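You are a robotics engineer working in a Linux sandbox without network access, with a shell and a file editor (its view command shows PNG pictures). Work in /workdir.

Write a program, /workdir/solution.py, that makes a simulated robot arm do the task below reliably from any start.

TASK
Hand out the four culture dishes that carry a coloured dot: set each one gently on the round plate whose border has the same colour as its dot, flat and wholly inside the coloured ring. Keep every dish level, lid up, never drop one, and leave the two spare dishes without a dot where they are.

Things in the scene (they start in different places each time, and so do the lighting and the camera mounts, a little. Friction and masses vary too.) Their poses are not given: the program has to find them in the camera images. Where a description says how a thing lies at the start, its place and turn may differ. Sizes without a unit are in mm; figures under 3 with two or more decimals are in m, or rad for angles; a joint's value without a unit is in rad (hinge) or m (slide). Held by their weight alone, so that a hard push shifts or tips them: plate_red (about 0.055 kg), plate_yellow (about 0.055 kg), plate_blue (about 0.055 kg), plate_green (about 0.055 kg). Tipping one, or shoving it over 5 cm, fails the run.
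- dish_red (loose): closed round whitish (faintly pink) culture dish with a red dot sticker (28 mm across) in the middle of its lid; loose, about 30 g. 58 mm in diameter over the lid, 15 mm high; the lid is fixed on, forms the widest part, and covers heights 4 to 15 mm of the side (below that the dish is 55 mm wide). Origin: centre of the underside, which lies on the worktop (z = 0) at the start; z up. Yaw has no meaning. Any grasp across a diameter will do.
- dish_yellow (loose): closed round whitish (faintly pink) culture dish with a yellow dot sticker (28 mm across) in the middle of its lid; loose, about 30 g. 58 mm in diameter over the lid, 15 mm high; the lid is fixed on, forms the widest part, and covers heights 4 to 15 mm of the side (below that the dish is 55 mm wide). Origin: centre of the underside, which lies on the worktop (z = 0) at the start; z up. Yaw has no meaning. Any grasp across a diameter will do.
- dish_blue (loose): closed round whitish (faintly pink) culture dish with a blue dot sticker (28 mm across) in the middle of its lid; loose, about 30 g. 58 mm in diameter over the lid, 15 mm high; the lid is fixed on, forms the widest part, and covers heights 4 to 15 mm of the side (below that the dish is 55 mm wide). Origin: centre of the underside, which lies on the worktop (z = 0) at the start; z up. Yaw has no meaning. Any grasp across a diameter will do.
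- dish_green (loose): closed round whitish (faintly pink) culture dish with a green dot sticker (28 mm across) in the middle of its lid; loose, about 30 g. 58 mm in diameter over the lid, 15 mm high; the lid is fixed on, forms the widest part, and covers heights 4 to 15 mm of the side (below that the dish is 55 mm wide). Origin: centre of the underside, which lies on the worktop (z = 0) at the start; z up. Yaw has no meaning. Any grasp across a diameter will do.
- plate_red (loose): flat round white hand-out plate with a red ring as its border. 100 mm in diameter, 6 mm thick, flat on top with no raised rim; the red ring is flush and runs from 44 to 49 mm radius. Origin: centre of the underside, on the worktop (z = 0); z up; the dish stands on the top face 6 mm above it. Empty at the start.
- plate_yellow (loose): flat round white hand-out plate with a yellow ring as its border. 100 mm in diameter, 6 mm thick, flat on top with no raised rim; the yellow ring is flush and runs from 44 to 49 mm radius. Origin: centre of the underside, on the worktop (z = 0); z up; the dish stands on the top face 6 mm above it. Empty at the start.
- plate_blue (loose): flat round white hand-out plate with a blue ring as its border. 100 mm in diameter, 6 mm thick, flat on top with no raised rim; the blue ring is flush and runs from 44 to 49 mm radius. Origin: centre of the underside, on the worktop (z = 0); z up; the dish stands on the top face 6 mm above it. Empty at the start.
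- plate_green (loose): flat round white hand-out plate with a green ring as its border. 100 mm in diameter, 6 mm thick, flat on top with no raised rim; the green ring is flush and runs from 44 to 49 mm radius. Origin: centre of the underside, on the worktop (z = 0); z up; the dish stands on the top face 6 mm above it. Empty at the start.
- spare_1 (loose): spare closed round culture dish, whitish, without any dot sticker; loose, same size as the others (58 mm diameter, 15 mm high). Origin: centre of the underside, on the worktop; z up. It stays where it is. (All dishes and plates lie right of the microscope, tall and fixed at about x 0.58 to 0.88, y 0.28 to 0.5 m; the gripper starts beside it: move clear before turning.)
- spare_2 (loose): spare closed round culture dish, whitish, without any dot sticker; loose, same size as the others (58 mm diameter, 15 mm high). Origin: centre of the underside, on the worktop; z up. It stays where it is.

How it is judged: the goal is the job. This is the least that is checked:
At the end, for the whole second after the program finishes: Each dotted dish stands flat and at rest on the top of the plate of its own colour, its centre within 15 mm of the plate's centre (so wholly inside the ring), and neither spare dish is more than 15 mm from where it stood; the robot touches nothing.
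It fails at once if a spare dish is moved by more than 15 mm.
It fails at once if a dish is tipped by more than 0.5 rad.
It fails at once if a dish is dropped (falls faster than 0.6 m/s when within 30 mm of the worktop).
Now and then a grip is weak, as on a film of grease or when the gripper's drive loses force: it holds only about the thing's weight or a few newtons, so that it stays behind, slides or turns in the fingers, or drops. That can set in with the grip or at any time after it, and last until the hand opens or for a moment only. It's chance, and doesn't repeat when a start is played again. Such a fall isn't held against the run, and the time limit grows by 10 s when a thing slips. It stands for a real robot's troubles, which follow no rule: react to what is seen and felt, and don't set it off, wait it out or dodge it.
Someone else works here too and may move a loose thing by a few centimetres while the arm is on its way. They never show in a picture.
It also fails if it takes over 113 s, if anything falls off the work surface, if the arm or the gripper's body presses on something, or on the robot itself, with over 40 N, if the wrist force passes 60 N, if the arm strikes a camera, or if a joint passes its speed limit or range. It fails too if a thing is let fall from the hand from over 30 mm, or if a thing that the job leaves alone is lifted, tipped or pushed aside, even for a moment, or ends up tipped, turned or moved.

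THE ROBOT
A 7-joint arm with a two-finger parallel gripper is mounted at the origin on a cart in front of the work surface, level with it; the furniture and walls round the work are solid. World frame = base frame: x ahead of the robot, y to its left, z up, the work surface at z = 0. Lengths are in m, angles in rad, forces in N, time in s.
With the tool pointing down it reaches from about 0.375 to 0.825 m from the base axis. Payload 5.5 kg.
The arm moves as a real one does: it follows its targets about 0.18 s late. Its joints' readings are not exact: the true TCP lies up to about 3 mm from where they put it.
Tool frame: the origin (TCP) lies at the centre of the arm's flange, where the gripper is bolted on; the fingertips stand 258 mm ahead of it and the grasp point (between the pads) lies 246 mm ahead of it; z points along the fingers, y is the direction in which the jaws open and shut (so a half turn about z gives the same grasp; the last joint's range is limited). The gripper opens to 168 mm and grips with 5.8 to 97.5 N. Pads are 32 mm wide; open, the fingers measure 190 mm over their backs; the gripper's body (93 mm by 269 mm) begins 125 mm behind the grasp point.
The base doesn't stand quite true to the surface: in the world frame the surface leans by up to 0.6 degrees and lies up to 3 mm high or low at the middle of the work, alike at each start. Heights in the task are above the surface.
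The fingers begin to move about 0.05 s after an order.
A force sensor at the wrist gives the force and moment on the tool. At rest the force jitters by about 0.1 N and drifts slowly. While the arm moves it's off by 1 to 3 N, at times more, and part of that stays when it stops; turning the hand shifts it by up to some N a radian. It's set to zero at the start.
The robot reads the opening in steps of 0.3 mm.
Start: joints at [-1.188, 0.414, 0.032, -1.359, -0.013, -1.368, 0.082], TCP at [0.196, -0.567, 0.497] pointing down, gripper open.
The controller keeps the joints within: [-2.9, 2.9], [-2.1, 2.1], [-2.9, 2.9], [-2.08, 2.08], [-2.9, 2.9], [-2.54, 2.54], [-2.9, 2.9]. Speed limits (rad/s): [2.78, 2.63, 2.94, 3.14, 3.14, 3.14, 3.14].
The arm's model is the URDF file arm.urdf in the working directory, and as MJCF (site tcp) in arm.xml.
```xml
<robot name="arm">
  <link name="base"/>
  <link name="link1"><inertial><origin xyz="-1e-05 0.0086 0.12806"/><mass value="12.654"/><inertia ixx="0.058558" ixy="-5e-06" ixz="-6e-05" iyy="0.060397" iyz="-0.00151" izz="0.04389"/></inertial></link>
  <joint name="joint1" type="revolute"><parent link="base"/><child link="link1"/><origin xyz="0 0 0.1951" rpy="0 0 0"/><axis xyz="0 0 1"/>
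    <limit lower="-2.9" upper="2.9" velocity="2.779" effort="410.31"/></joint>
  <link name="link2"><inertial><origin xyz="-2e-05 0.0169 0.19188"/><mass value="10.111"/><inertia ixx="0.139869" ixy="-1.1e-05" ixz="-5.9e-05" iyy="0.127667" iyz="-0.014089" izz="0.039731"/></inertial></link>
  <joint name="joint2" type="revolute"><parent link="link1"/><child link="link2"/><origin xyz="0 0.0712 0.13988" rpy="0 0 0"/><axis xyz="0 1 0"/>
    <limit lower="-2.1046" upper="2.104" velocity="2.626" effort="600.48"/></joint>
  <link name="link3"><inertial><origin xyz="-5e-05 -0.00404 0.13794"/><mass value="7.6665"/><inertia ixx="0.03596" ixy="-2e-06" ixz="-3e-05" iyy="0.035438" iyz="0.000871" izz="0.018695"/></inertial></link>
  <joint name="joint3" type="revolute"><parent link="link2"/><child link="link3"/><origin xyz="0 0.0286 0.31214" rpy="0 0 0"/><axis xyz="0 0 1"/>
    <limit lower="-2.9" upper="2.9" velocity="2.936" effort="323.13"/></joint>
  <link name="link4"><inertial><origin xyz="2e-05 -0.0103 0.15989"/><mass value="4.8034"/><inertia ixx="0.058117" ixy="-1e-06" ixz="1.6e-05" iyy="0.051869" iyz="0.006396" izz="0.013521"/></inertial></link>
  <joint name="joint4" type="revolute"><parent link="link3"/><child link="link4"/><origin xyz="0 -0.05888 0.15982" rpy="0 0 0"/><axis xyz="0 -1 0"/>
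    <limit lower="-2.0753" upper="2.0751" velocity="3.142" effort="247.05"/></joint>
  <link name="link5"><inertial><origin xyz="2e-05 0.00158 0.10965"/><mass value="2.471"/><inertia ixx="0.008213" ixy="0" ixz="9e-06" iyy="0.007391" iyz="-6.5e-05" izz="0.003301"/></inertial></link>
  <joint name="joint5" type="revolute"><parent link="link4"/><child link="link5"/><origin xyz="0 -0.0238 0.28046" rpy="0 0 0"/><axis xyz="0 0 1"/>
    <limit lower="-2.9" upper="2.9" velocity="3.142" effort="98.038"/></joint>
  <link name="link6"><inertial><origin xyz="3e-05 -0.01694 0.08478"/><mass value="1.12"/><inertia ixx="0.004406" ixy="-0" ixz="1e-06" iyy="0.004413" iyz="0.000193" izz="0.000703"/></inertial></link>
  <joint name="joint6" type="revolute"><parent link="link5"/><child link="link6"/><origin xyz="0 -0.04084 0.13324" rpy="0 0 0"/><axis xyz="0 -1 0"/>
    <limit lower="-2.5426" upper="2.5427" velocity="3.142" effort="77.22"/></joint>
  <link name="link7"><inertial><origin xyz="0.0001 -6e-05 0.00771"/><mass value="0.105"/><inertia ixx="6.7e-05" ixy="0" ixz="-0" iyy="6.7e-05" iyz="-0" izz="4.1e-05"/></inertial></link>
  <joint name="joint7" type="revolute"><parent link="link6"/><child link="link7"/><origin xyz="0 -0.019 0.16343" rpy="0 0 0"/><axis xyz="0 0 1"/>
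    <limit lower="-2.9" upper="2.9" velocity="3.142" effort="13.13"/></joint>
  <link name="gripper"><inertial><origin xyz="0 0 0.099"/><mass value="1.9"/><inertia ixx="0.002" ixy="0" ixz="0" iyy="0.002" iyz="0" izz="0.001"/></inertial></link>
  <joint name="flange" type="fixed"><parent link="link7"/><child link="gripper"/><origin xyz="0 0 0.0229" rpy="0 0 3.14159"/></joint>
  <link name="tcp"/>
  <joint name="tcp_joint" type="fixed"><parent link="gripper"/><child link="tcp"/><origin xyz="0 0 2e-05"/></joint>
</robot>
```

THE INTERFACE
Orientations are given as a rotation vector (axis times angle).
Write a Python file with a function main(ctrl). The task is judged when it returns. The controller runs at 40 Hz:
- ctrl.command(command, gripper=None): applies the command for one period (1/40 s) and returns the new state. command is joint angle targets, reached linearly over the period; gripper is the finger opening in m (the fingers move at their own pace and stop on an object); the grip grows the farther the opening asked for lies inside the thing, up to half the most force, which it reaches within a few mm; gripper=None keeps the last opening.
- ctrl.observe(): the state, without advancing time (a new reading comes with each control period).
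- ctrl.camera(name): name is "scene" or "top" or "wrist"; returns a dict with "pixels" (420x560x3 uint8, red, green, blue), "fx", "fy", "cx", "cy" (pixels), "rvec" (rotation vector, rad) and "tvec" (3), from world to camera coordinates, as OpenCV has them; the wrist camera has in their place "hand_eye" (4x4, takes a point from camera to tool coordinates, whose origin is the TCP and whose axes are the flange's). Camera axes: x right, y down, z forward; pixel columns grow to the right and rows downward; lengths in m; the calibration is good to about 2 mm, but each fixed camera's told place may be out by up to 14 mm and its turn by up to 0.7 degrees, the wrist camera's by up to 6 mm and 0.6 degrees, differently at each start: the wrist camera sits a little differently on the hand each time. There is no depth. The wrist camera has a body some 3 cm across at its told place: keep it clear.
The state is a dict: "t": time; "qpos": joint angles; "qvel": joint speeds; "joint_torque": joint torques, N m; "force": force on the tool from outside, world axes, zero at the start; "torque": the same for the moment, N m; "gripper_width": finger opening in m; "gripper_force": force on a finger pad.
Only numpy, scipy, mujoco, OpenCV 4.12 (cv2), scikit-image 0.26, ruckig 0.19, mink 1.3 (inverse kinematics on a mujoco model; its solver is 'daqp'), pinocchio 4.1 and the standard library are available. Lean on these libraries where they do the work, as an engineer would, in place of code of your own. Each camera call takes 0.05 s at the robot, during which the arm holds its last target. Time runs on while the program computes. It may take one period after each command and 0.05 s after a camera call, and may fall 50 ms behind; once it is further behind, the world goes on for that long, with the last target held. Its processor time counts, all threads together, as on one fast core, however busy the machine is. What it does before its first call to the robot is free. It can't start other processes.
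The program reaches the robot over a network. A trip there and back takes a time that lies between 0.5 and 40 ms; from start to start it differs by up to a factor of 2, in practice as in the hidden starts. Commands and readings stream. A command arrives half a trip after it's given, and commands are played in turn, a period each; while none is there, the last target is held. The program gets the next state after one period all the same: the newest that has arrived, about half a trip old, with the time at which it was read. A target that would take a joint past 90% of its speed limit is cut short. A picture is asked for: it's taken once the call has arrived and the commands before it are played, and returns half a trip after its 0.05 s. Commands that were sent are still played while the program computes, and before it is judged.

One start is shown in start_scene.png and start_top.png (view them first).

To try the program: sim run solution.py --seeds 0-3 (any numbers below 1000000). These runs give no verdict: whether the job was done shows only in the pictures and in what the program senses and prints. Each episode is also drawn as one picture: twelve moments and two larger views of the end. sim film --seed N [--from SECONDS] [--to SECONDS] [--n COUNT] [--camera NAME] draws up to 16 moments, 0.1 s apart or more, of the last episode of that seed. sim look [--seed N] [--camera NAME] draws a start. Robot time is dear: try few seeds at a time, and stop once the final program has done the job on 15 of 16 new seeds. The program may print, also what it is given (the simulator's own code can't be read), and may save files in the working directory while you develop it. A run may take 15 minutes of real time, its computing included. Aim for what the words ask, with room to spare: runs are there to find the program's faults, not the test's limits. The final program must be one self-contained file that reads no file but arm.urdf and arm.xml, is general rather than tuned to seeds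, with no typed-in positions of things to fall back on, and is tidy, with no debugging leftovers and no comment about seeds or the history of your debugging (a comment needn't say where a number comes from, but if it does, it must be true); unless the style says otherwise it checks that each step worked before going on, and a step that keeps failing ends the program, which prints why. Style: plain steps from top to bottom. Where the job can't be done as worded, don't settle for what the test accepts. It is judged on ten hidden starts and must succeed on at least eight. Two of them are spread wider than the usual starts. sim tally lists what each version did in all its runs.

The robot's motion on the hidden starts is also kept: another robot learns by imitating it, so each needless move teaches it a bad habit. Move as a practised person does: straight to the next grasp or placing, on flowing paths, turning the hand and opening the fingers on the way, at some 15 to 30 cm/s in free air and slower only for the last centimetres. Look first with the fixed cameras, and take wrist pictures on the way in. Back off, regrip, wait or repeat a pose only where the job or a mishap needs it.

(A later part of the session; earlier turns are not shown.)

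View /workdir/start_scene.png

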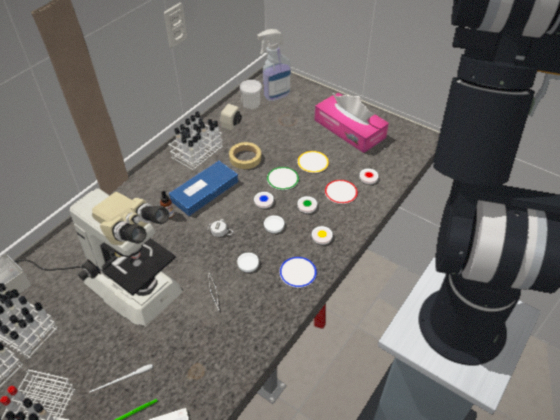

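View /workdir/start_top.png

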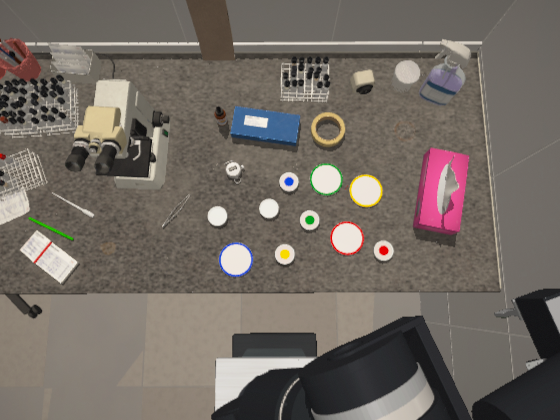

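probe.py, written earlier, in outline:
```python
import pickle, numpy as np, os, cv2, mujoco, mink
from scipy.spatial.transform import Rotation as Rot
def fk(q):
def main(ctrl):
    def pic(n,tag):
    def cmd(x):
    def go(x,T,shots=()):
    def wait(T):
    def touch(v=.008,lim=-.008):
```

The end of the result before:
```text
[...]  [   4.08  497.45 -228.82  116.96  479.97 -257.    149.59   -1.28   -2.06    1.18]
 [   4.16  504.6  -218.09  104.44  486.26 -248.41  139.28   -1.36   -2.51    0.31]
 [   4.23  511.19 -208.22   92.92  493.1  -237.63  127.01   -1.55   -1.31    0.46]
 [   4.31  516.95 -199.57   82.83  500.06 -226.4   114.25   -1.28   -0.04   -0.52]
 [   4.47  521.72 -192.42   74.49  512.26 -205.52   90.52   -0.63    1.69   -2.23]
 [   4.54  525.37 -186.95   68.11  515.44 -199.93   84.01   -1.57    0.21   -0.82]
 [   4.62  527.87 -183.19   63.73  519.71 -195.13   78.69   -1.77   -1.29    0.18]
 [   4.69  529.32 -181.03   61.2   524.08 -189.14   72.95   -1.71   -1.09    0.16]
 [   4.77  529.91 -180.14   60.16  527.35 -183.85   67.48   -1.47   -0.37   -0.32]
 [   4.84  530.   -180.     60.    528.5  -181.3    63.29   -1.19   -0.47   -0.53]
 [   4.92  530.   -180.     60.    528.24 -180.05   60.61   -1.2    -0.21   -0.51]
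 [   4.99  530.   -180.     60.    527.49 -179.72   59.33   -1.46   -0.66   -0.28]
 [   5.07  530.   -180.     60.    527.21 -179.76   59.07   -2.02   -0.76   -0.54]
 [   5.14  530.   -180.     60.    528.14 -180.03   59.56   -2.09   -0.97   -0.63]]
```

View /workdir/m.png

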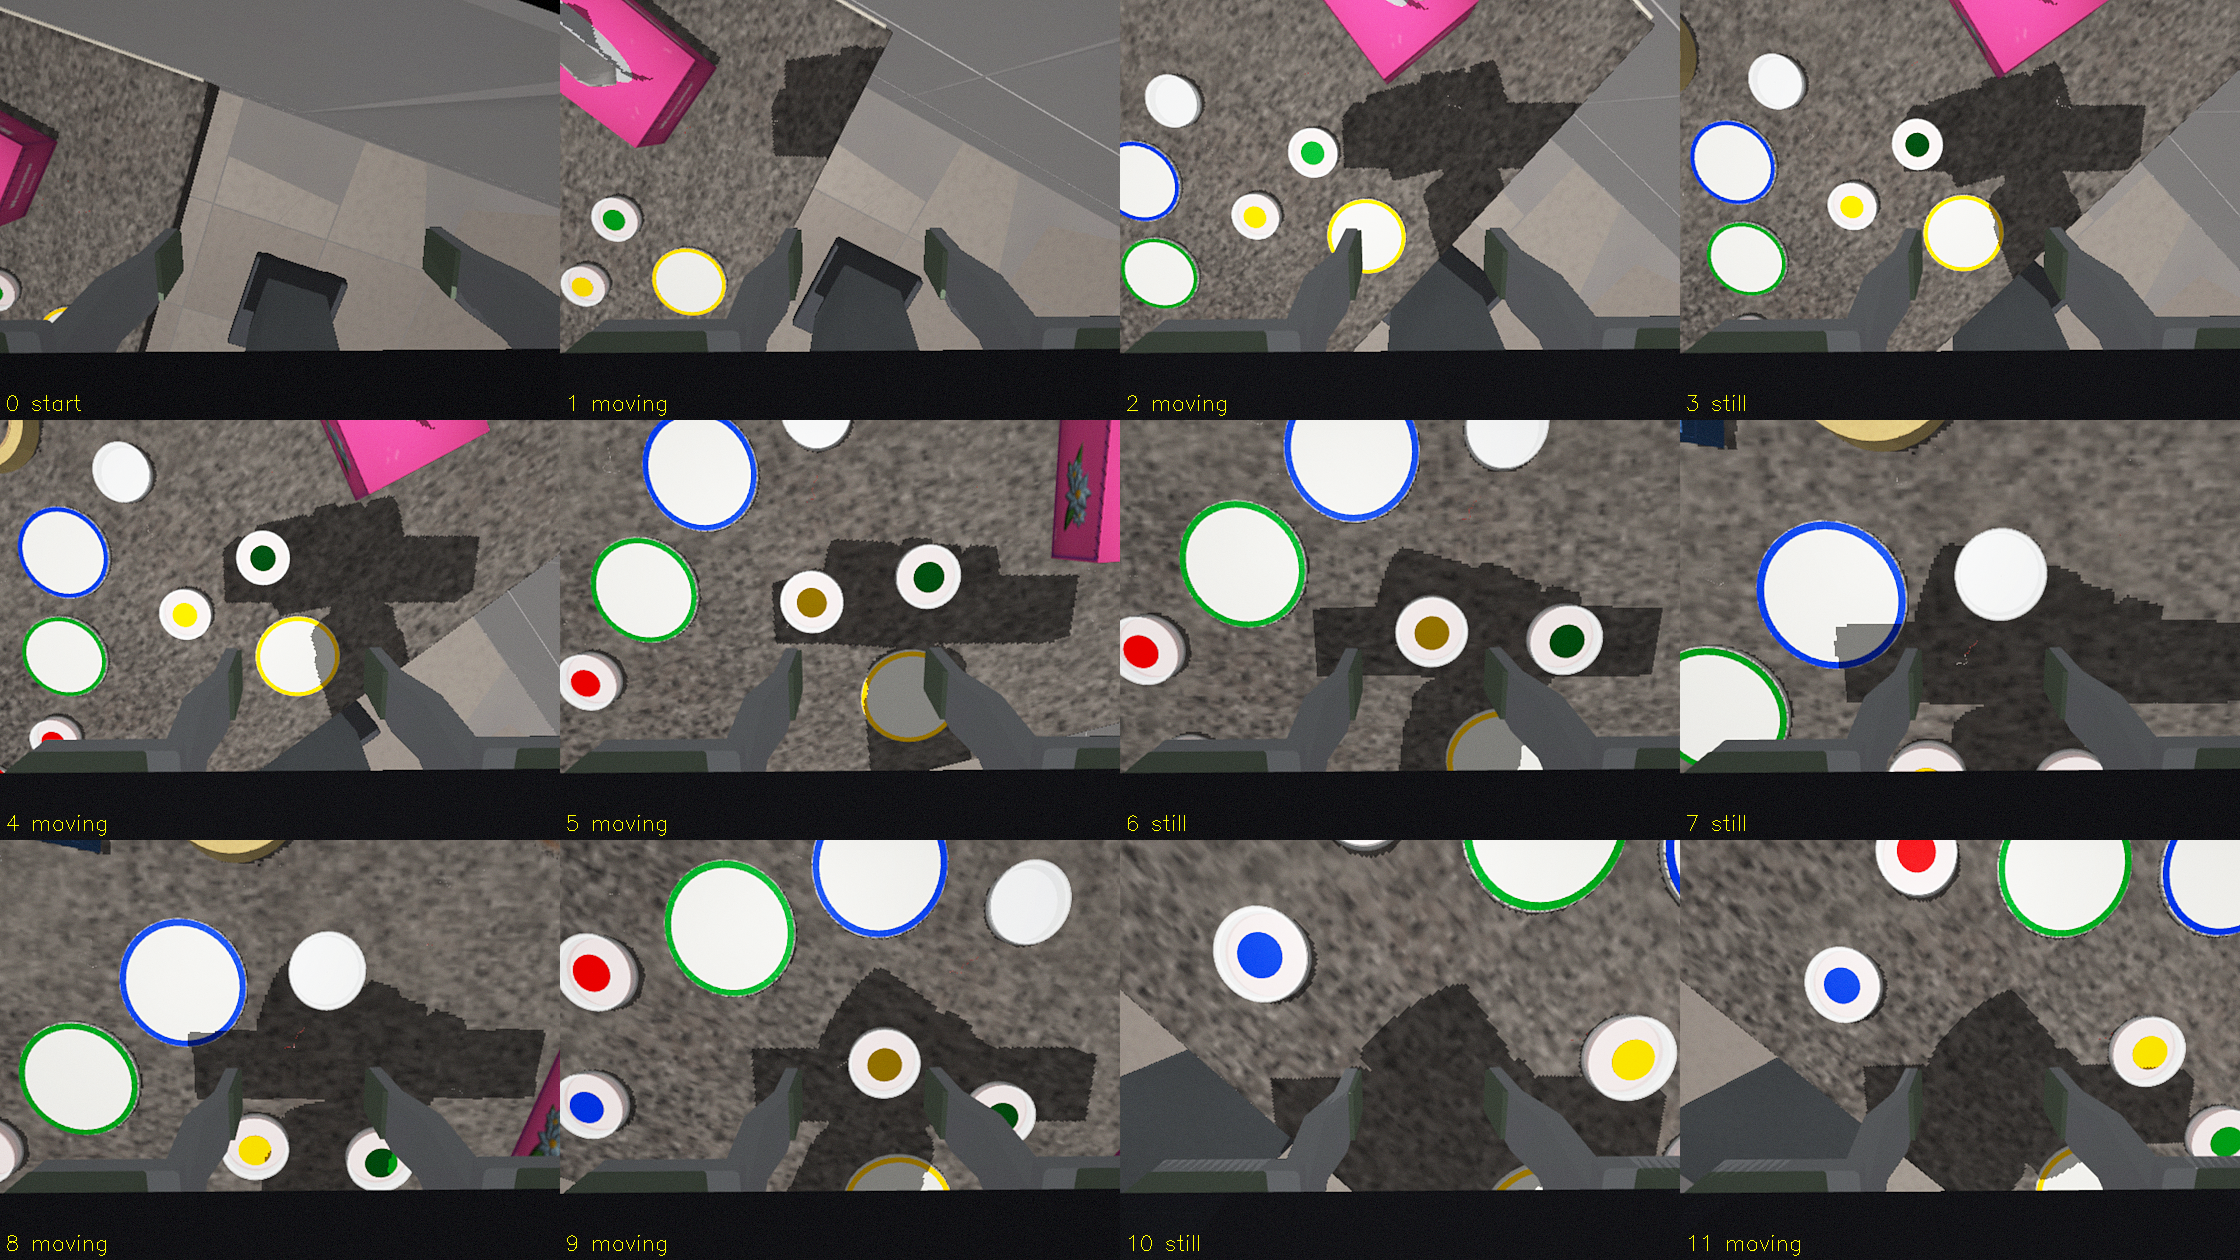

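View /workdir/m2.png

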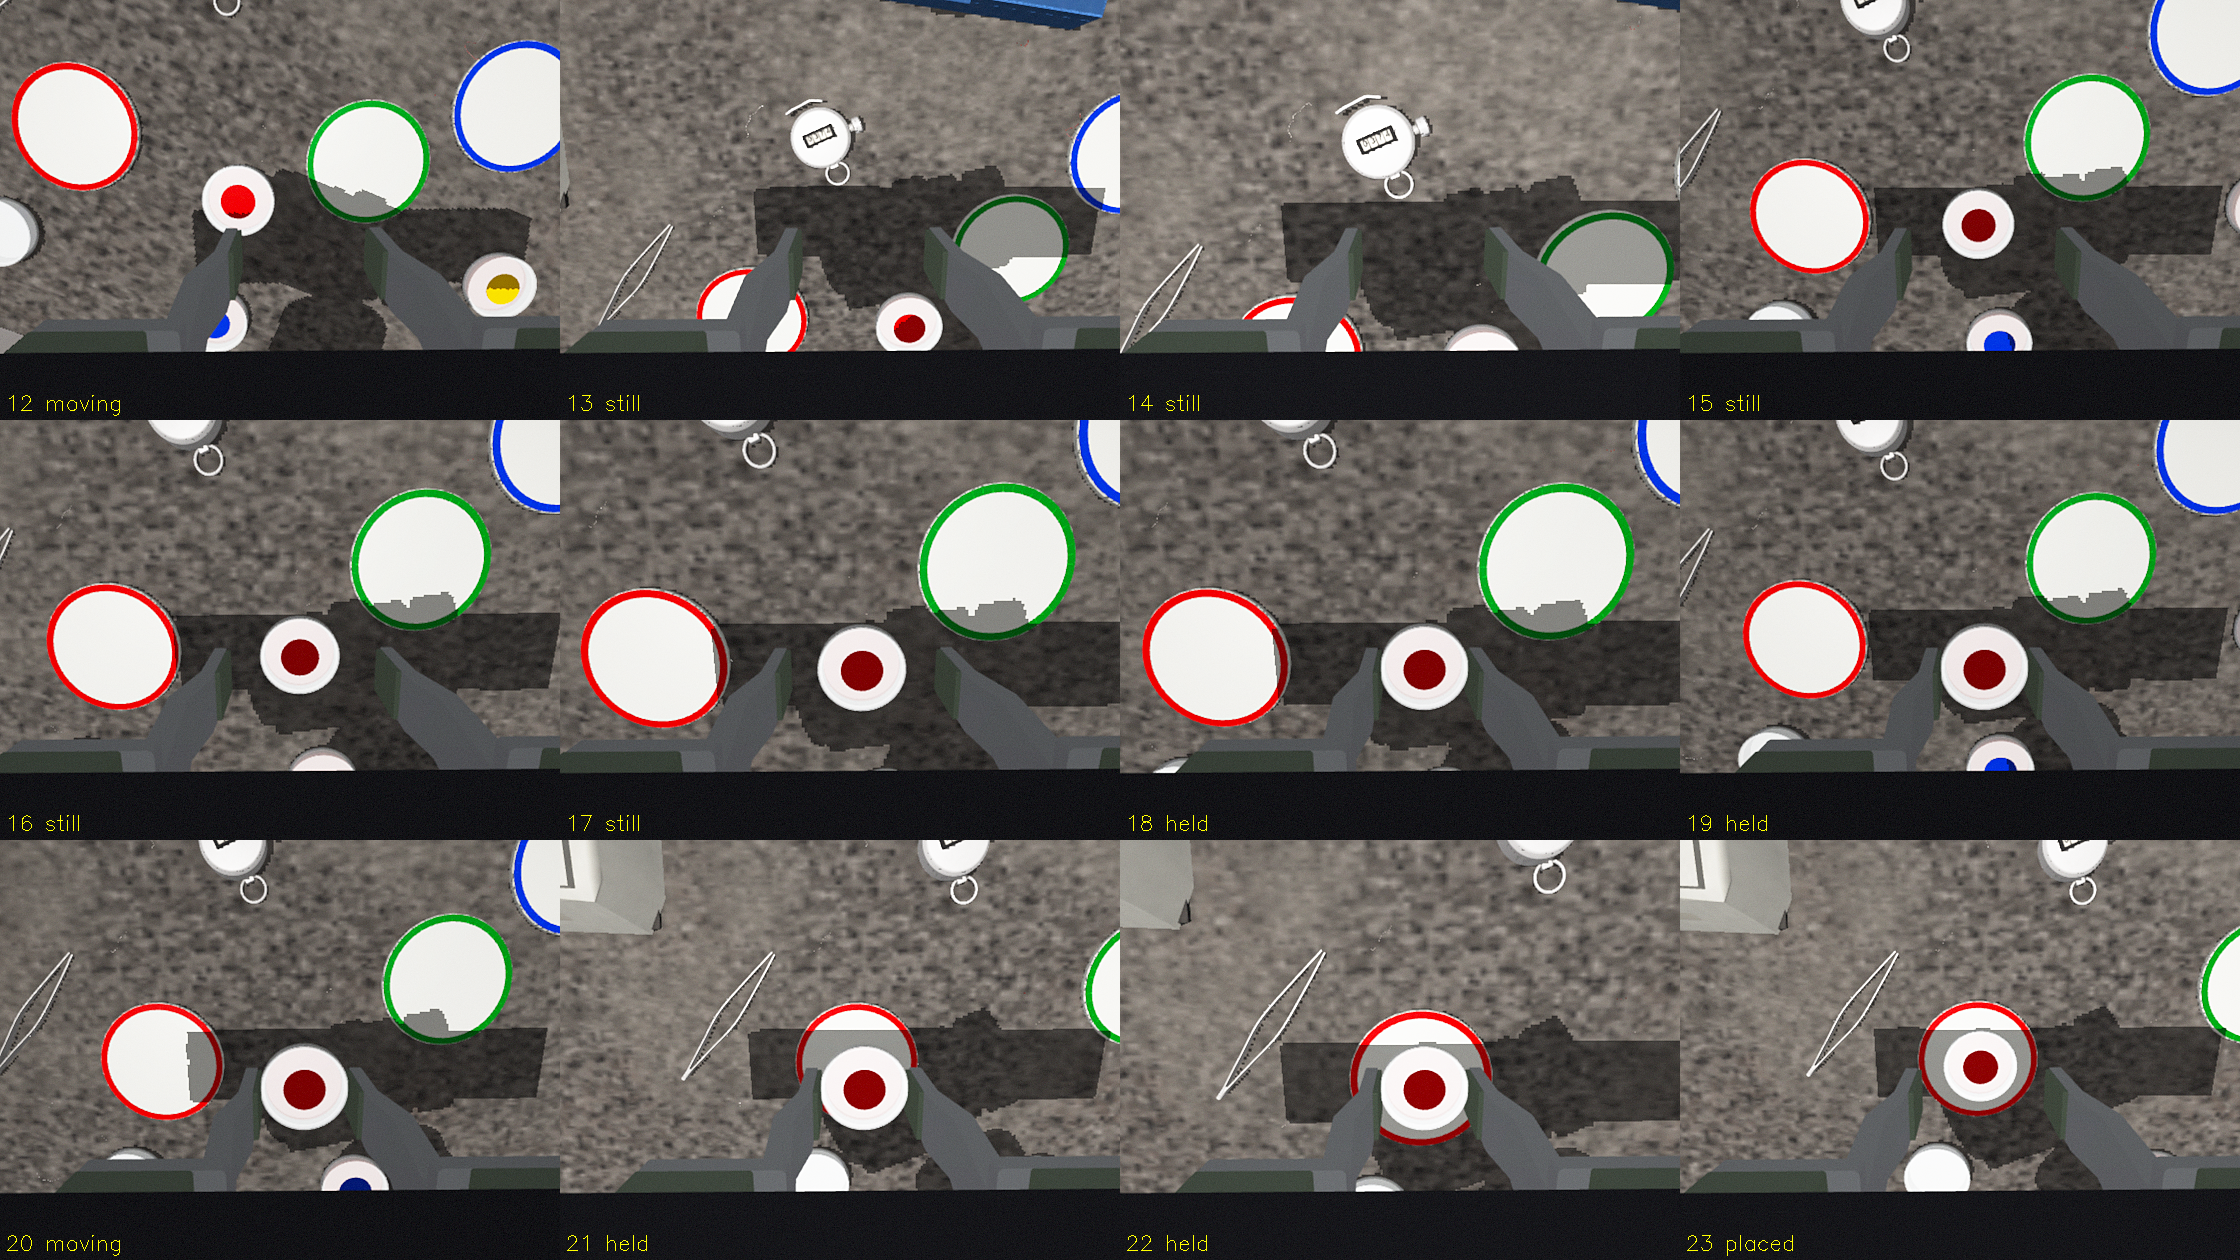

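```bash
cd /workdir; cat > dev/c.py <<'E'
import pickle,cv2,numpy as np,sys
d=pickle.load(open('dev/run0.pkl','rb'))
W=[p for p in d['pics'] if p['name']=='wrist']
rows=[]
for k in (0,3,17):
    c=W[k]['cam'];w=W[k]['after']['gripper_width'];T=np.linalg.inv(c['hand_eye']);r=[]
    for s in(-1,1):
        P=np.array([[x,s*w/2,z,1] for x,z in((.016,.258),(-.016,.258),(-.016,.234),(.016,.234))])@T.T
        uv=P[:,:2]/P[:,2:3]*c['fx']+[c['cx'],c['cy']]
        x0=int(uv[0,0])-35;y0=215
        im=c['pixels'][y0:y0+95,x0:x0+70,::-1];im=np.clip(im*2.,0,255).astype('uint8')
        im=cv2.resize(im,None,fx=7,fy=7,interpolation=0)
        cv2.polylines(im,[((uv-[x0,y0]+.5)*7).astype('i')],True,(0,0,255));r.append(im)
    rows.append(np.vstack(r))
cv2.imwrite('m.png',np.hstack(rows))
E
python dev/c.py
```

View /workdir/m.png

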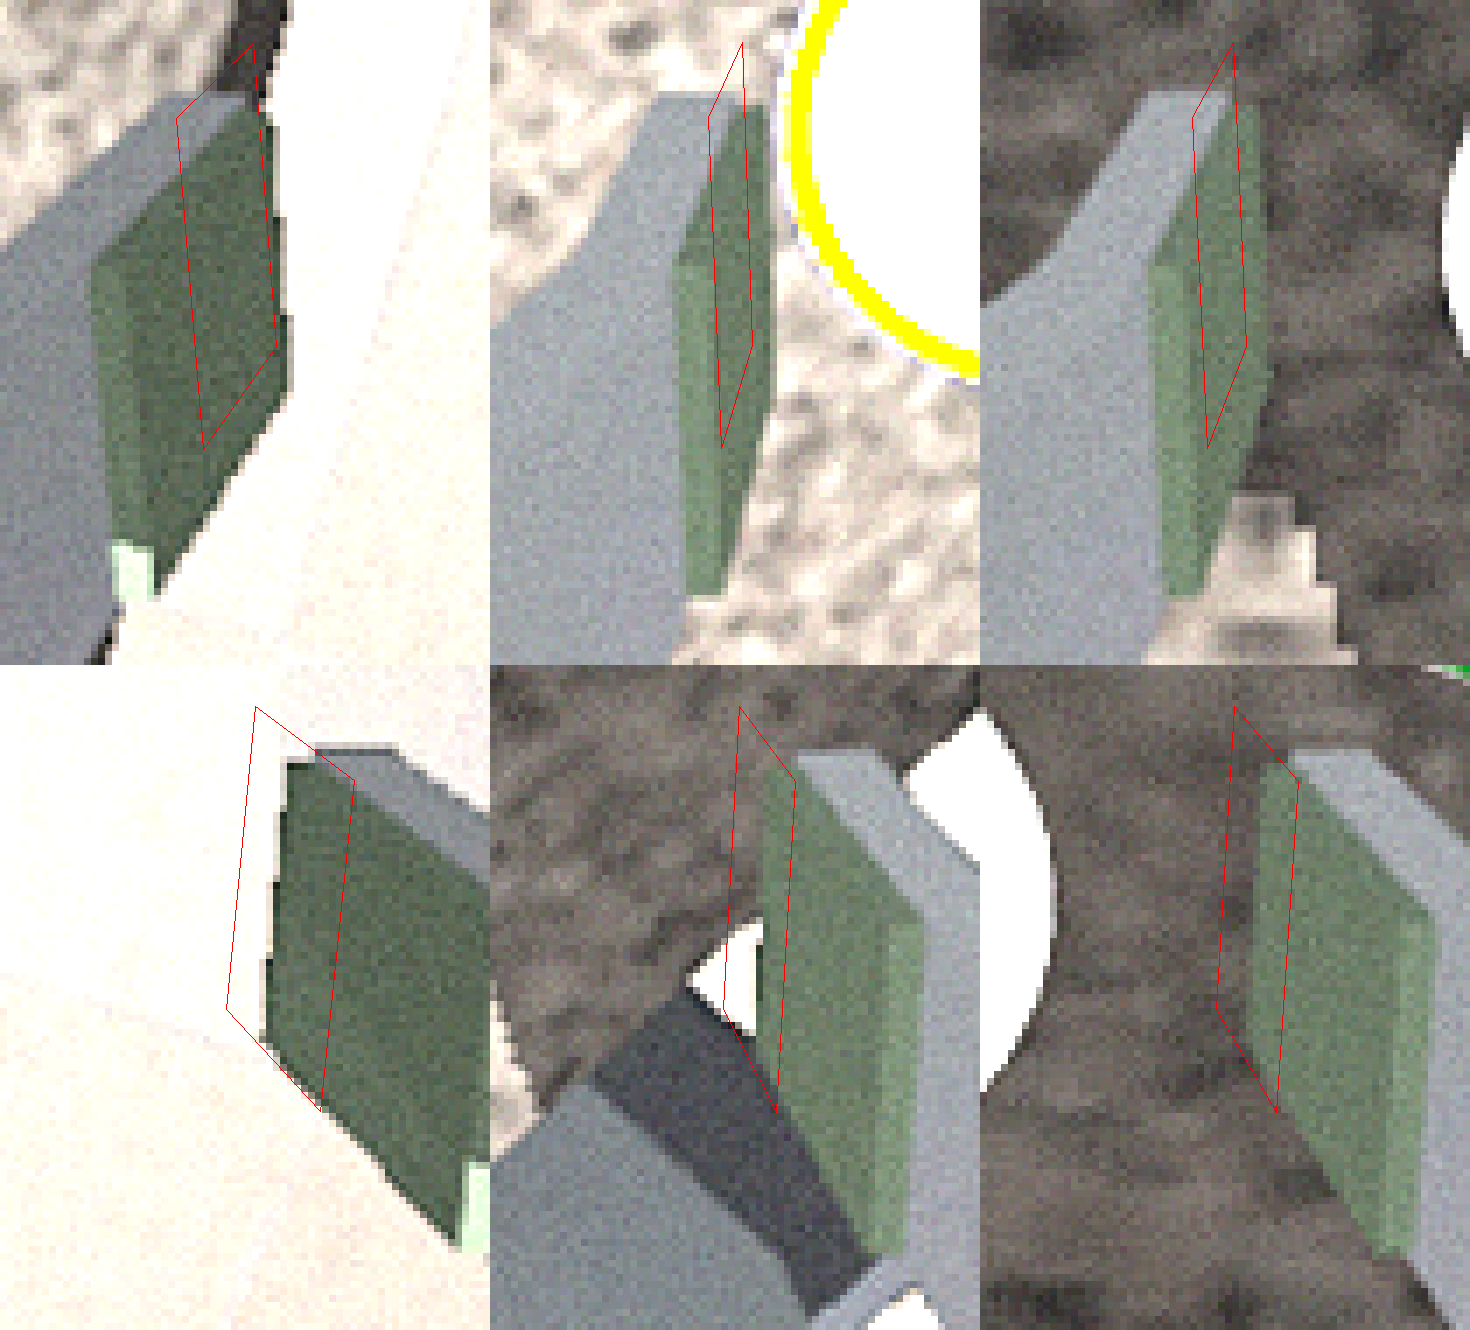

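```bash
cd /workdir; cat > dev/d.py <<'E'
import pickle,cv2,numpy as np,sys,itertools
sys.path.insert(0,'.')
from probe import fk
from scipy.optimize import least_squares
from scipy.spatial.transform import Rotation as Rot
np.set_printoptions(precision=2,suppress=True,linewidth=150)
d=pickle.load(open('dev/run0.pkl','rb'))
W=[p for p in d['pics'] if p['name']=='wrist']
def outline(c,w):
    im=c['pixels'].astype('f');g=(im[...,1]-(im[...,0]+im[...,2])/2)/(im[...,1]+5)
    g=cv2.blur(g,(2,2)) if 0 else g
    m=((g>.09)&(g<.4)).astype('uint8');m=cv2.morphologyEx(m,cv2.MORPH_OPEN,np.ones((2,2),'uint8'),anchor=(0,0)) if 0 else cv2.medianBlur(m,3)
    n,l,st,ce=cv2.connectedComponentsWithStats(m);T=np.linalg.inv(c['hand_eye']);out=[]
    for s in(-1,1):
        P=T@[0,s*w/2,.235,1];uv=P[:2]/P[2]*c['fx']+[c['cx'],c['cy']]
        i=min([i for i in range(1,n) if st[i,4]>200],key=lambda i:np.linalg.norm(ce[i]-uv));k=l==i
        y,x=np.nonzero(k[:,1:]!=k[:,:-1]);y2,x2=np.nonzero(k[1:]!=k[:-1])
        out.append(np.r_[np.c_[x+.5,y],np.c_[x2,y2+.5]])
    return out
def he(c,p):
    H=c['hand_eye'].copy();H[:3,3]+=p[:3]*1e-3;H[:3,:3]=H[:3,:3]@Rot.from_rotvec(np.radians(p[3:6])).as_matrix();return H
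def res(c,w,o,p,L,t,wd,f):
    T=np.linalg.inv(he(c,p));r=[]
    for s,pts in zip((-1,1),o):
        P=np.array([[x,s*y,z,1] for x,y,z in itertools.product((-wd/2,wd/2),(w/2,w/2+t),(.258,.258-L))])@T.T
        uv=P[:,:2]/P[:,2:3]*c['fx']*f+[c['cx'],c['cy']]
        h=uv[cv2.convexHull(uv.astype('f'),returnPoints=False)[:,0]];e=np.roll(h,-1,0)-h;n=np.c_[e[:,1],-e[:,0]]/np.linalg.norm(e,axis=1)[:,None]
        r.append((pts@n.T-(h*n).sum(1)).max(1))
    return np.concatenate(r)
if __name__=='__main__':
  ks=[0,1,3,7,14,16,17,19]
  D=[(W[k]['cam'],W[k]['after']['gripper_width']) for k in ks];D=[(c,w,outline(c,w)) for c,w in D]
  for f in(1,1.0105):
    r=least_squares(lambda p:np.concatenate([res(c,w,o,p,p[6]*1e-3,p[7]*1e-3,p[8]*1e-3,f) for c,w,o in D]+[p[:3]/4,p[3:6]/.5]),[0,0,0,0,0,0,45,3,32.],loss='soft_l1',f_scale=.5)
    print(f,r.x,r.fun.std(),r.cost)
    for c,w,o in D:
        q=least_squares(lambda p:np.r_[res(c,w,o,p,*r.x[6:]*1e-3,f),p[:3]/4,p[3:]/.5],np.zeros(6),loss='soft_l1',f_scale=.5)
        print(w,q.x,(np.linalg.inv(he(c,q.x))@[0,0,.258,1])[:3]*1e3,q.fun.std())
E
python dev/d.py
```

```text
1 [ 1.34 -4.27  2.78  0.61  0.41  0.14 43.91  2.51 29.04] 0.5499211674714635 247.76650480938235
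0.16758 [ 2.1  -4.23  3.54  0.36  0.43  0.19] [ 13.    29.88 248.8 ] 0.34675005587589086
0.08512 [ 0.77 -4.96  2.76  0.73  0.57  0.11] [ 13.03  30.04 249.1 ] 0.34239296339493736
0.08512 [ 1.28 -4.81  2.56  0.67  0.53  0.02] [ 13.04  30.24 249.43] 0.3912516284999855
0.08512 [ 2.77 -4.32  2.95  0.24  0.41  0.05] [ 13.1   29.92 249.59] 0.354698692348203
0.08512 [ 1.59 -3.8   2.24  0.59  0.29  0.12] [ 13.13  30.12 249.8 ] 0.356359521116235
0.10001600000000001 [ 1.9  -4.17  2.91  0.45  0.4   0.11] [ 13.02  29.97 249.31] 0.3631427042656958
0.10001600000000001 [ 2.34 -3.67  2.66  0.39  0.26  0.16] [ 13.15  30.07 249.65] 0.35890775111906614
0.057456 [-0.63 -2.6   2.49  1.19 -0.05  0.  ] [ 13.33  30.65 248.66] 0.9313565219305258
1.0105 [ 1.47 -4.3   0.07  0.73  0.42  0.14 44.29  2.53 29.03] 0.5509835066201884 248.7686013370295
0.16758 [ 2.19 -4.24  0.83  0.48  0.42  0.2 ] [ 12.99  29.89 251.4 ] 0.3441879086568014
0.08512 [ 0.98 -5.    0.08  0.82  0.58  0.11] [ 13.03  30.03 251.71] 0.3424564749670474
0.08512 [ 1.52 -4.85 -0.11  0.75  0.53  0.01] [ 13.04  30.23 252.05] 0.3923690738302801
0.08512 [ 3.05 -4.36  0.29  0.32  0.41  0.04] [ 13.1   29.9  252.21] 0.35528836098149946
0.08512 [ 1.85 -3.85 -0.43  0.67  0.29  0.11] [ 13.13  30.11 252.41] 0.3592261393509377
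0.10001600000000001 [ 2.11 -4.21  0.23  0.55  0.4   0.1 ] [ 13.01  29.96 251.92] 0.3656071870344796
0.10001600000000001 [ 2.58 -3.71 -0.01  0.48  0.26  0.16] [ 13.15  30.05 252.27] 0.3601770935064721
0.057456 [-0.4  -2.64 -0.18  1.27 -0.04 -0.  ] [ 13.33  30.64 251.27] 0.9317832443646781
```

```bash
cd /workdir; cat > dev/e.py <<'E'
from d import *
c0=W[0]['cam'];w=.16758;o=outline(c0,w)
p=least_squares(lambda p:np.r_[res(c0,w,o,p,.044,.0025,.029,1),p[:3]/4,p[3:]/.5],np.zeros(6),loss='soft_l1',f_scale=.5).x
H=he(c0,p)
AX={'red':(2,-1,-1),'yellow':(1,.5,-1.5),'green':(-1,1.5,-.5),'blue':(-1.2,-.5,1.7)}
TH={('d','red'):(.528,.044),('d','yellow'):(.54,-.192),('d','green'):(.53,-.301),('d','blue'):(.415,.026),('p','red'):(.53,.186),('p','yellow'):(.415,-.255),('p','green'):(.59,-.04),('p','blue'):(.672,-.13)}
def meas(c,R,C,kind,col,xy):
    z=.018 if kind=='d' else .009; r0=.014 if kind=='d' else .0465; xy=np.array(xy)
    a=np.linspace(0,2*np.pi,120,endpoint=False);U=np.c_[np.cos(a),np.sin(a)];rr=r0+np.arange(-.009,.009,.0002)
    for it in range(3):
        P=np.concatenate([xy+U[:,None]*rr[None,:,None],np.full((len(a),len(rr),1),z)],-1);Q=(P-C)@R
        im=cv2.remap(c['pixels'],(Q[...,0]/Q[...,2]*c['fx']+c['cx']).astype('f'),(Q[...,1]/Q[...,2]*c['fy']+c['cy']).astype('f'),1).astype('f')
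        f=im@np.array(AX[col],'f');pk=f.max(1);lo=f[:,-10:].mean(1)
        g=np.clip(((f-lo[:,None])/(pk-lo+1e-6)[:,None]-.2)/.6,0,1);wd=g.sum(1)*.0002
        ok=pk-lo>60
        if kind=='d': r=rr[0]-.0001+wd; ok&=g[:,0]>.5
        else: r=(g*rr).sum(1)/(g.sum(1)+1e-9); ok&=abs(wd-.005)<.0015
        if ok.sum()<50: return None
        pts=(xy+U*r[:,None])[ok]
        s=least_squares(lambda p:(np.linalg.norm(pts-p[:2],axis=1)-p[2]),np.r_[xy,r0],loss='cauchy',f_scale=.0005);xy=s.x[:2]
    return C+(np.r_[xy,z]-C)*r0/s.x[2],ok.sum(),s.fun.std()
for key,xy in TH.items():
    print(key)
    for k,P in enumerate(W):
        if k>18 and key==('d','red'):continue
        for back in ((0,.025,.05) if P['tag']=='moving' else (0,)):
            q=P['after']['qpos']-back*P['after']['qvel'];t,R=fk(q);t=t-.258*R[:,2]
            m=meas(P['cam'],R@H[:3,:3],t+R@H[:3,3],*key,xy)
            if m: 
                x=m[0]*1e3;zt=2.9-.0105*x[1]+.002*(x[0]-550)+(15 if key[0]=='d' else 6)
                print('  ',k,P['tag'],back,x,'dz %.2f'%(x[2]-zt),m[1],'%.2f'%(m[2]*1e3))
E
python dev/e.py
```

```text
('d', 'red')
   5 moving 0 [521.21  58.22   0.97] dz -16.26 120 0.09
   5 moving 0.025 [524.91  54.54   4.75] dz -12.53 120 0.09
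   5 moving 0.05 [528.57  50.73   8.57] dz -8.75 120 0.09
   6 still 0 [528.56  48.65  10.97] dz -6.38 120 0.07
   9 moving 0.025 [521.54  50.12  11.48] dz -5.84 120 0.08
   9 moving 0.05 [532.08  46.69  11.25] dz -6.13 120 0.08
   11 moving 0 [537.72  49.77   8.2 ] dz -9.15 120 2.28
   11 moving 0.025 [533.91  48.26   8.18] dz -9.18 120 2.28
   11 moving 0.05 [530.09  46.76   8.14] dz -9.23 120 2.28
   12 moving 0.025 [533.54  51.11   5.97] dz -11.36 120 0.72
   12 moving 0.05 [527.54  46.05   6.09] dz -11.29 120 0.72
   13 still 0 [515.53  40.71  -5.87] dz -23.27 120 0.67
   15 still 0 [527.9   45.03   9.99] dz -7.39 120 0.11
   16 still 0 [528.04  45.24  11.16] dz -6.22 120 0.10
   17 still 0 [528.1   45.26  12.26] dz -5.12 120 0.09
   18 held 0 [528.31  43.51  12.47] dz -4.93 120 0.09
('d', 'yellow')
   1 moving 0.025 [ 549.92 -180.61   10.91] dz -8.89 120 0.14
   1 moving 0.05 [ 546.95 -188.43   11.48] dz -8.39 120 0.14
   2 moving 0.025 [ 549.49 -180.77    7.53] dz -12.27 120 0.12
   2 moving 0.05 [ 547.27 -185.24    8.08] dz -11.76 120 0.12
   3 still 0 [ 545.99 -185.94    7.63] dz -12.22 120 0.12
   4 moving 0 [ 545.71 -178.4     2.23] dz -17.53 120 0.11
   4 moving 0.025 [ 545.59 -182.7     5.45] dz -14.36 120 0.11
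   4 moving 0.05 [ 545.41 -186.99    8.63] dz -11.23 120 0.11
   5 moving 0.025 [ 545.44 -183.97    5.82] dz -14.00 120 0.12
   5 moving 0.05 [ 544.04 -188.17    9.68] dz -10.18 120 0.12
   6 still 0 [ 543.61 -189.79   12.94] dz -6.94 120 0.10
   8 moving 0 [ 536.42 -187.39   13.45] dz -6.39 120 0.40
   8 moving 0.025 [ 539.63 -188.24   13.32] dz -6.53 120 0.40
   8 moving 0.05 [ 542.83 -189.09   13.18] dz -6.69 120 0.40
   9 moving 0 [ 534.98 -184.29   13.28] dz -6.53 120 0.13
   9 moving 0.025 [ 540.22 -188.03   13.09] dz -6.76 120 0.13
   9 moving 0.05 [ 545.39 -191.8    12.87] dz -7.03 120 0.13
   10 still 0 [ 544.8  -189.87   17.56] dz -2.33 120 0.11
   11 moving 0 [ 547.95 -188.49   15.21] dz -4.66 120 0.30
   11 moving 0.025 [ 546.51 -189.88   15.24] dz -4.64 120 0.30
   11 moving 0.05 [ 545.05 -191.24   15.26] dz -4.64 120 0.30
   12 moving 0.025 [ 545.5  -185.72   15.54] dz -4.30 120 0.43
   12 moving 0.05 [ 543.98 -190.5    15.58] dz -4.30 120 0.44
('d', 'green')
   1 moving 0.05 [ 544.19 -292.57    2.81] dz -18.15 120 0.15
   2 moving 0.05 [ 541.11 -294.45    2.96] dz -18.01 120 0.11
   3 still 0 [ 539.36 -295.13   -3.84] dz -24.82 120 0.16
   4 moving 0.05 [ 538.07 -297.09    0.27] dz -20.72 120 0.14
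   5 moving 0.05 [ 536.47 -299.8     7.31] dz -13.71 120 0.12
   6 still 0 [ 535.66 -301.24   11.07] dz -9.96 120 0.12
   8 moving 0 [ 527.35 -299.61    7.47] dz -13.53 89 0.39
   8 moving 0.025 [ 529.43 -300.35    7.44] dz -13.57 89 0.35
   8 moving 0.05 [ 531.39 -301.12    7.24] dz -13.78 89 0.32
   11 moving 0 [ 539.23 -302.37   11.  ] dz -10.06 120 0.76
   11 moving 0.025 [ 538.92 -303.84   11.03] dz -10.04 120 0.76
   11 moving 0.05 [ 538.6  -305.26   11.05] dz -10.03 120 0.76
('d', 'blue')
   9 moving 0 [399.66  29.95  10.32] dz -6.96 120 0.08
   9 moving 0.025 [409.75  29.2   10.13] dz -7.18 120 0.07
   9 moving 0.05 [419.86  28.28   9.94] dz -7.40 120 0.07
   10 still 0 [418.8   26.75  11.82] dz -5.54 120 0.05
   11 moving 0.025 [421.35  29.19   9.25] dz -8.08 120 0.07
   11 moving 0.05 [417.72  26.57   9.24] dz -8.11 120 0.07
   15 still 0 [392.12  22.2  -27.59] dz -44.94 120 1.94
('p', 'red')
   12 moving 0.05 [533.38 185.34   5.44] dz -1.48 120 0.10
   13 still 0 [533.57 185.26   5.6 ] dz -1.32 54 0.13
   15 still 0 [533.13 184.96   5.27] dz -1.66 120 0.10
   16 still 0 [532.99 185.23   5.01] dz -1.91 114 0.14
   17 still 0 [532.78 185.33   4.87] dz -2.05 117 0.12
   18 held 0 [532.79 185.32   4.88] dz -2.04 117 0.12
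   19 held 0 [533.05 185.09   5.16] dz -1.76 120 0.10
   20 moving 0 [533.21 196.24   5.28] dz -1.53 119 0.11
   20 moving 0.025 [533.07 190.41   5.24] dz -1.62 120 0.12
   20 moving 0.05 [532.87 184.59   5.2 ] dz -1.72 120 0.12
   21 held 0 [532.92 185.49   5.33] dz -1.59 65 0.07
   22 held 0 [532.72 185.31   5.18] dz -1.74 89 0.08
   23 placed 0 [533.   185.25   5.42] dz -1.50 119 0.10
('p', 'yellow')
   1 moving 0.025 [ 426.04 -252.21    9.07] dz -2.23 120 0.18
   1 moving 0.05 [ 422.39 -258.94    9.73] dz -1.64 120 0.18
   3 still 0 [ 424.32 -255.71   10.28] dz -1.06 120 0.13
   4 moving 0.025 [ 425.61 -253.63    7.21] dz -4.10 120 0.11
   4 moving 0.05 [ 424.14 -255.73   10.4 ] dz -0.94 120 0.10
('p', 'green')
   2 moving 0.025 [599.41 -35.85   5.9 ] dz -3.47 120 0.20
   2 moving 0.05 [598.09 -40.62   6.43] dz -3.00 120 0.21
   3 still 0 [597.59 -40.85   6.68] dz -2.75 120 0.19
   4 moving 0 [592.64 -30.74   0.63] dz -8.68 120 0.18
   4 moving 0.025 [595.2  -35.97   3.91] dz -5.46 120 0.17
   4 moving 0.05 [597.7  -41.21   7.12] dz -2.31 120 0.18
   5 moving 0 [593.5  -29.57  -0.6 ] dz -9.90 120 0.13
   5 moving 0.025 [595.34 -34.8    3.26] dz -6.09 120 0.13
   5 moving 0.05 [597.09 -40.08   7.1 ] dz -2.31 120 0.14
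   6 still 0 [597.14 -40.4    7.64] dz -1.78 120 0.10
   8 moving 0 [588.02 -37.49   7.05] dz -2.32 120 0.14
   8 moving 0.025 [592.83 -38.87   6.89] dz -2.50 120 0.14
   8 moving 0.05 [597.65 -40.32   6.8 ] dz -2.62 120 0.14
   9 moving 0 [582.7  -32.38   8.36] dz -0.95 120 0.08
   9 moving 0.025 [591.34 -37.25   8.16] dz -1.21 120 0.08
   9 moving 0.05 [599.89 -42.2    7.87] dz -1.57 120 0.07
   10 still 0 [596.17 -40.25   9.74] dz 0.33 52 0.05
   11 moving 0.025 [599.07 -39.7    9.3 ] dz -0.11 75 0.08
   11 moving 0.05 [596.12 -40.55   9.3 ] dz -0.12 75 0.08
   12 moving 0.05 [596.8  -39.74   8.39] dz -1.02 119 0.09
   13 still 0 [597.02 -39.19   8.18] dz -1.23 80 0.13
   15 still 0 [596.77 -39.96   8.59] dz -0.82 120 0.10
   16 still 0 [596.71 -39.81   8.38] dz -1.03 117 0.12
   17 still 0 [596.54 -39.82   8.25] dz -1.16 118 0.10
   18 held 0 [596.55 -39.81   8.28] dz -1.13 119 0.11
   19 held 0 [596.73 -39.9    8.4 ] dz -1.01 120 0.11
   20 moving 0.025 [596.82 -34.46   8.42] dz -0.93 119 0.12
   20 moving 0.05 [596.45 -40.31   8.44] dz -0.98 118 0.12
('p', 'blue')
   2 moving 0.05 [ 680.9  -129.87    8.61] dz -1.92 79 0.18
   3 still 0 [ 680.32 -130.36    9.36] dz -1.17 120 0.16
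   4 moving 0 [ 678.44 -117.34    3.44] dz -6.95 120 0.14
   4 moving 0.025 [ 679.42 -124.06    6.62] dz -3.84 120 0.15
   4 moving 0.05 [ 680.29 -130.84    9.85] dz -0.69 120 0.15
   5 moving 0.05 [ 680.1  -129.09    9.34] dz -1.17 99 0.10
   6 still 0 [ 680.   -129.37    9.56] dz -0.96 77 0.07
   7 still 0 [ 679.98 -129.31    8.74] dz -1.78 120 0.08
   8 moving 0 [ 673.02 -125.12    9.24] dz -1.22 119 0.07
   8 moving 0.025 [ 676.91 -127.43    9.12] dz -1.37 119 0.07
   8 moving 0.05 [ 680.77 -129.78    9.03] dz -1.49 118 0.07
   9 moving 0.025 [ 675.44 -124.79   10.41] dz -0.05 74 0.07
   12 moving 0.05 [ 679.32 -128.12    9.92] dz -0.58 89 0.10
```

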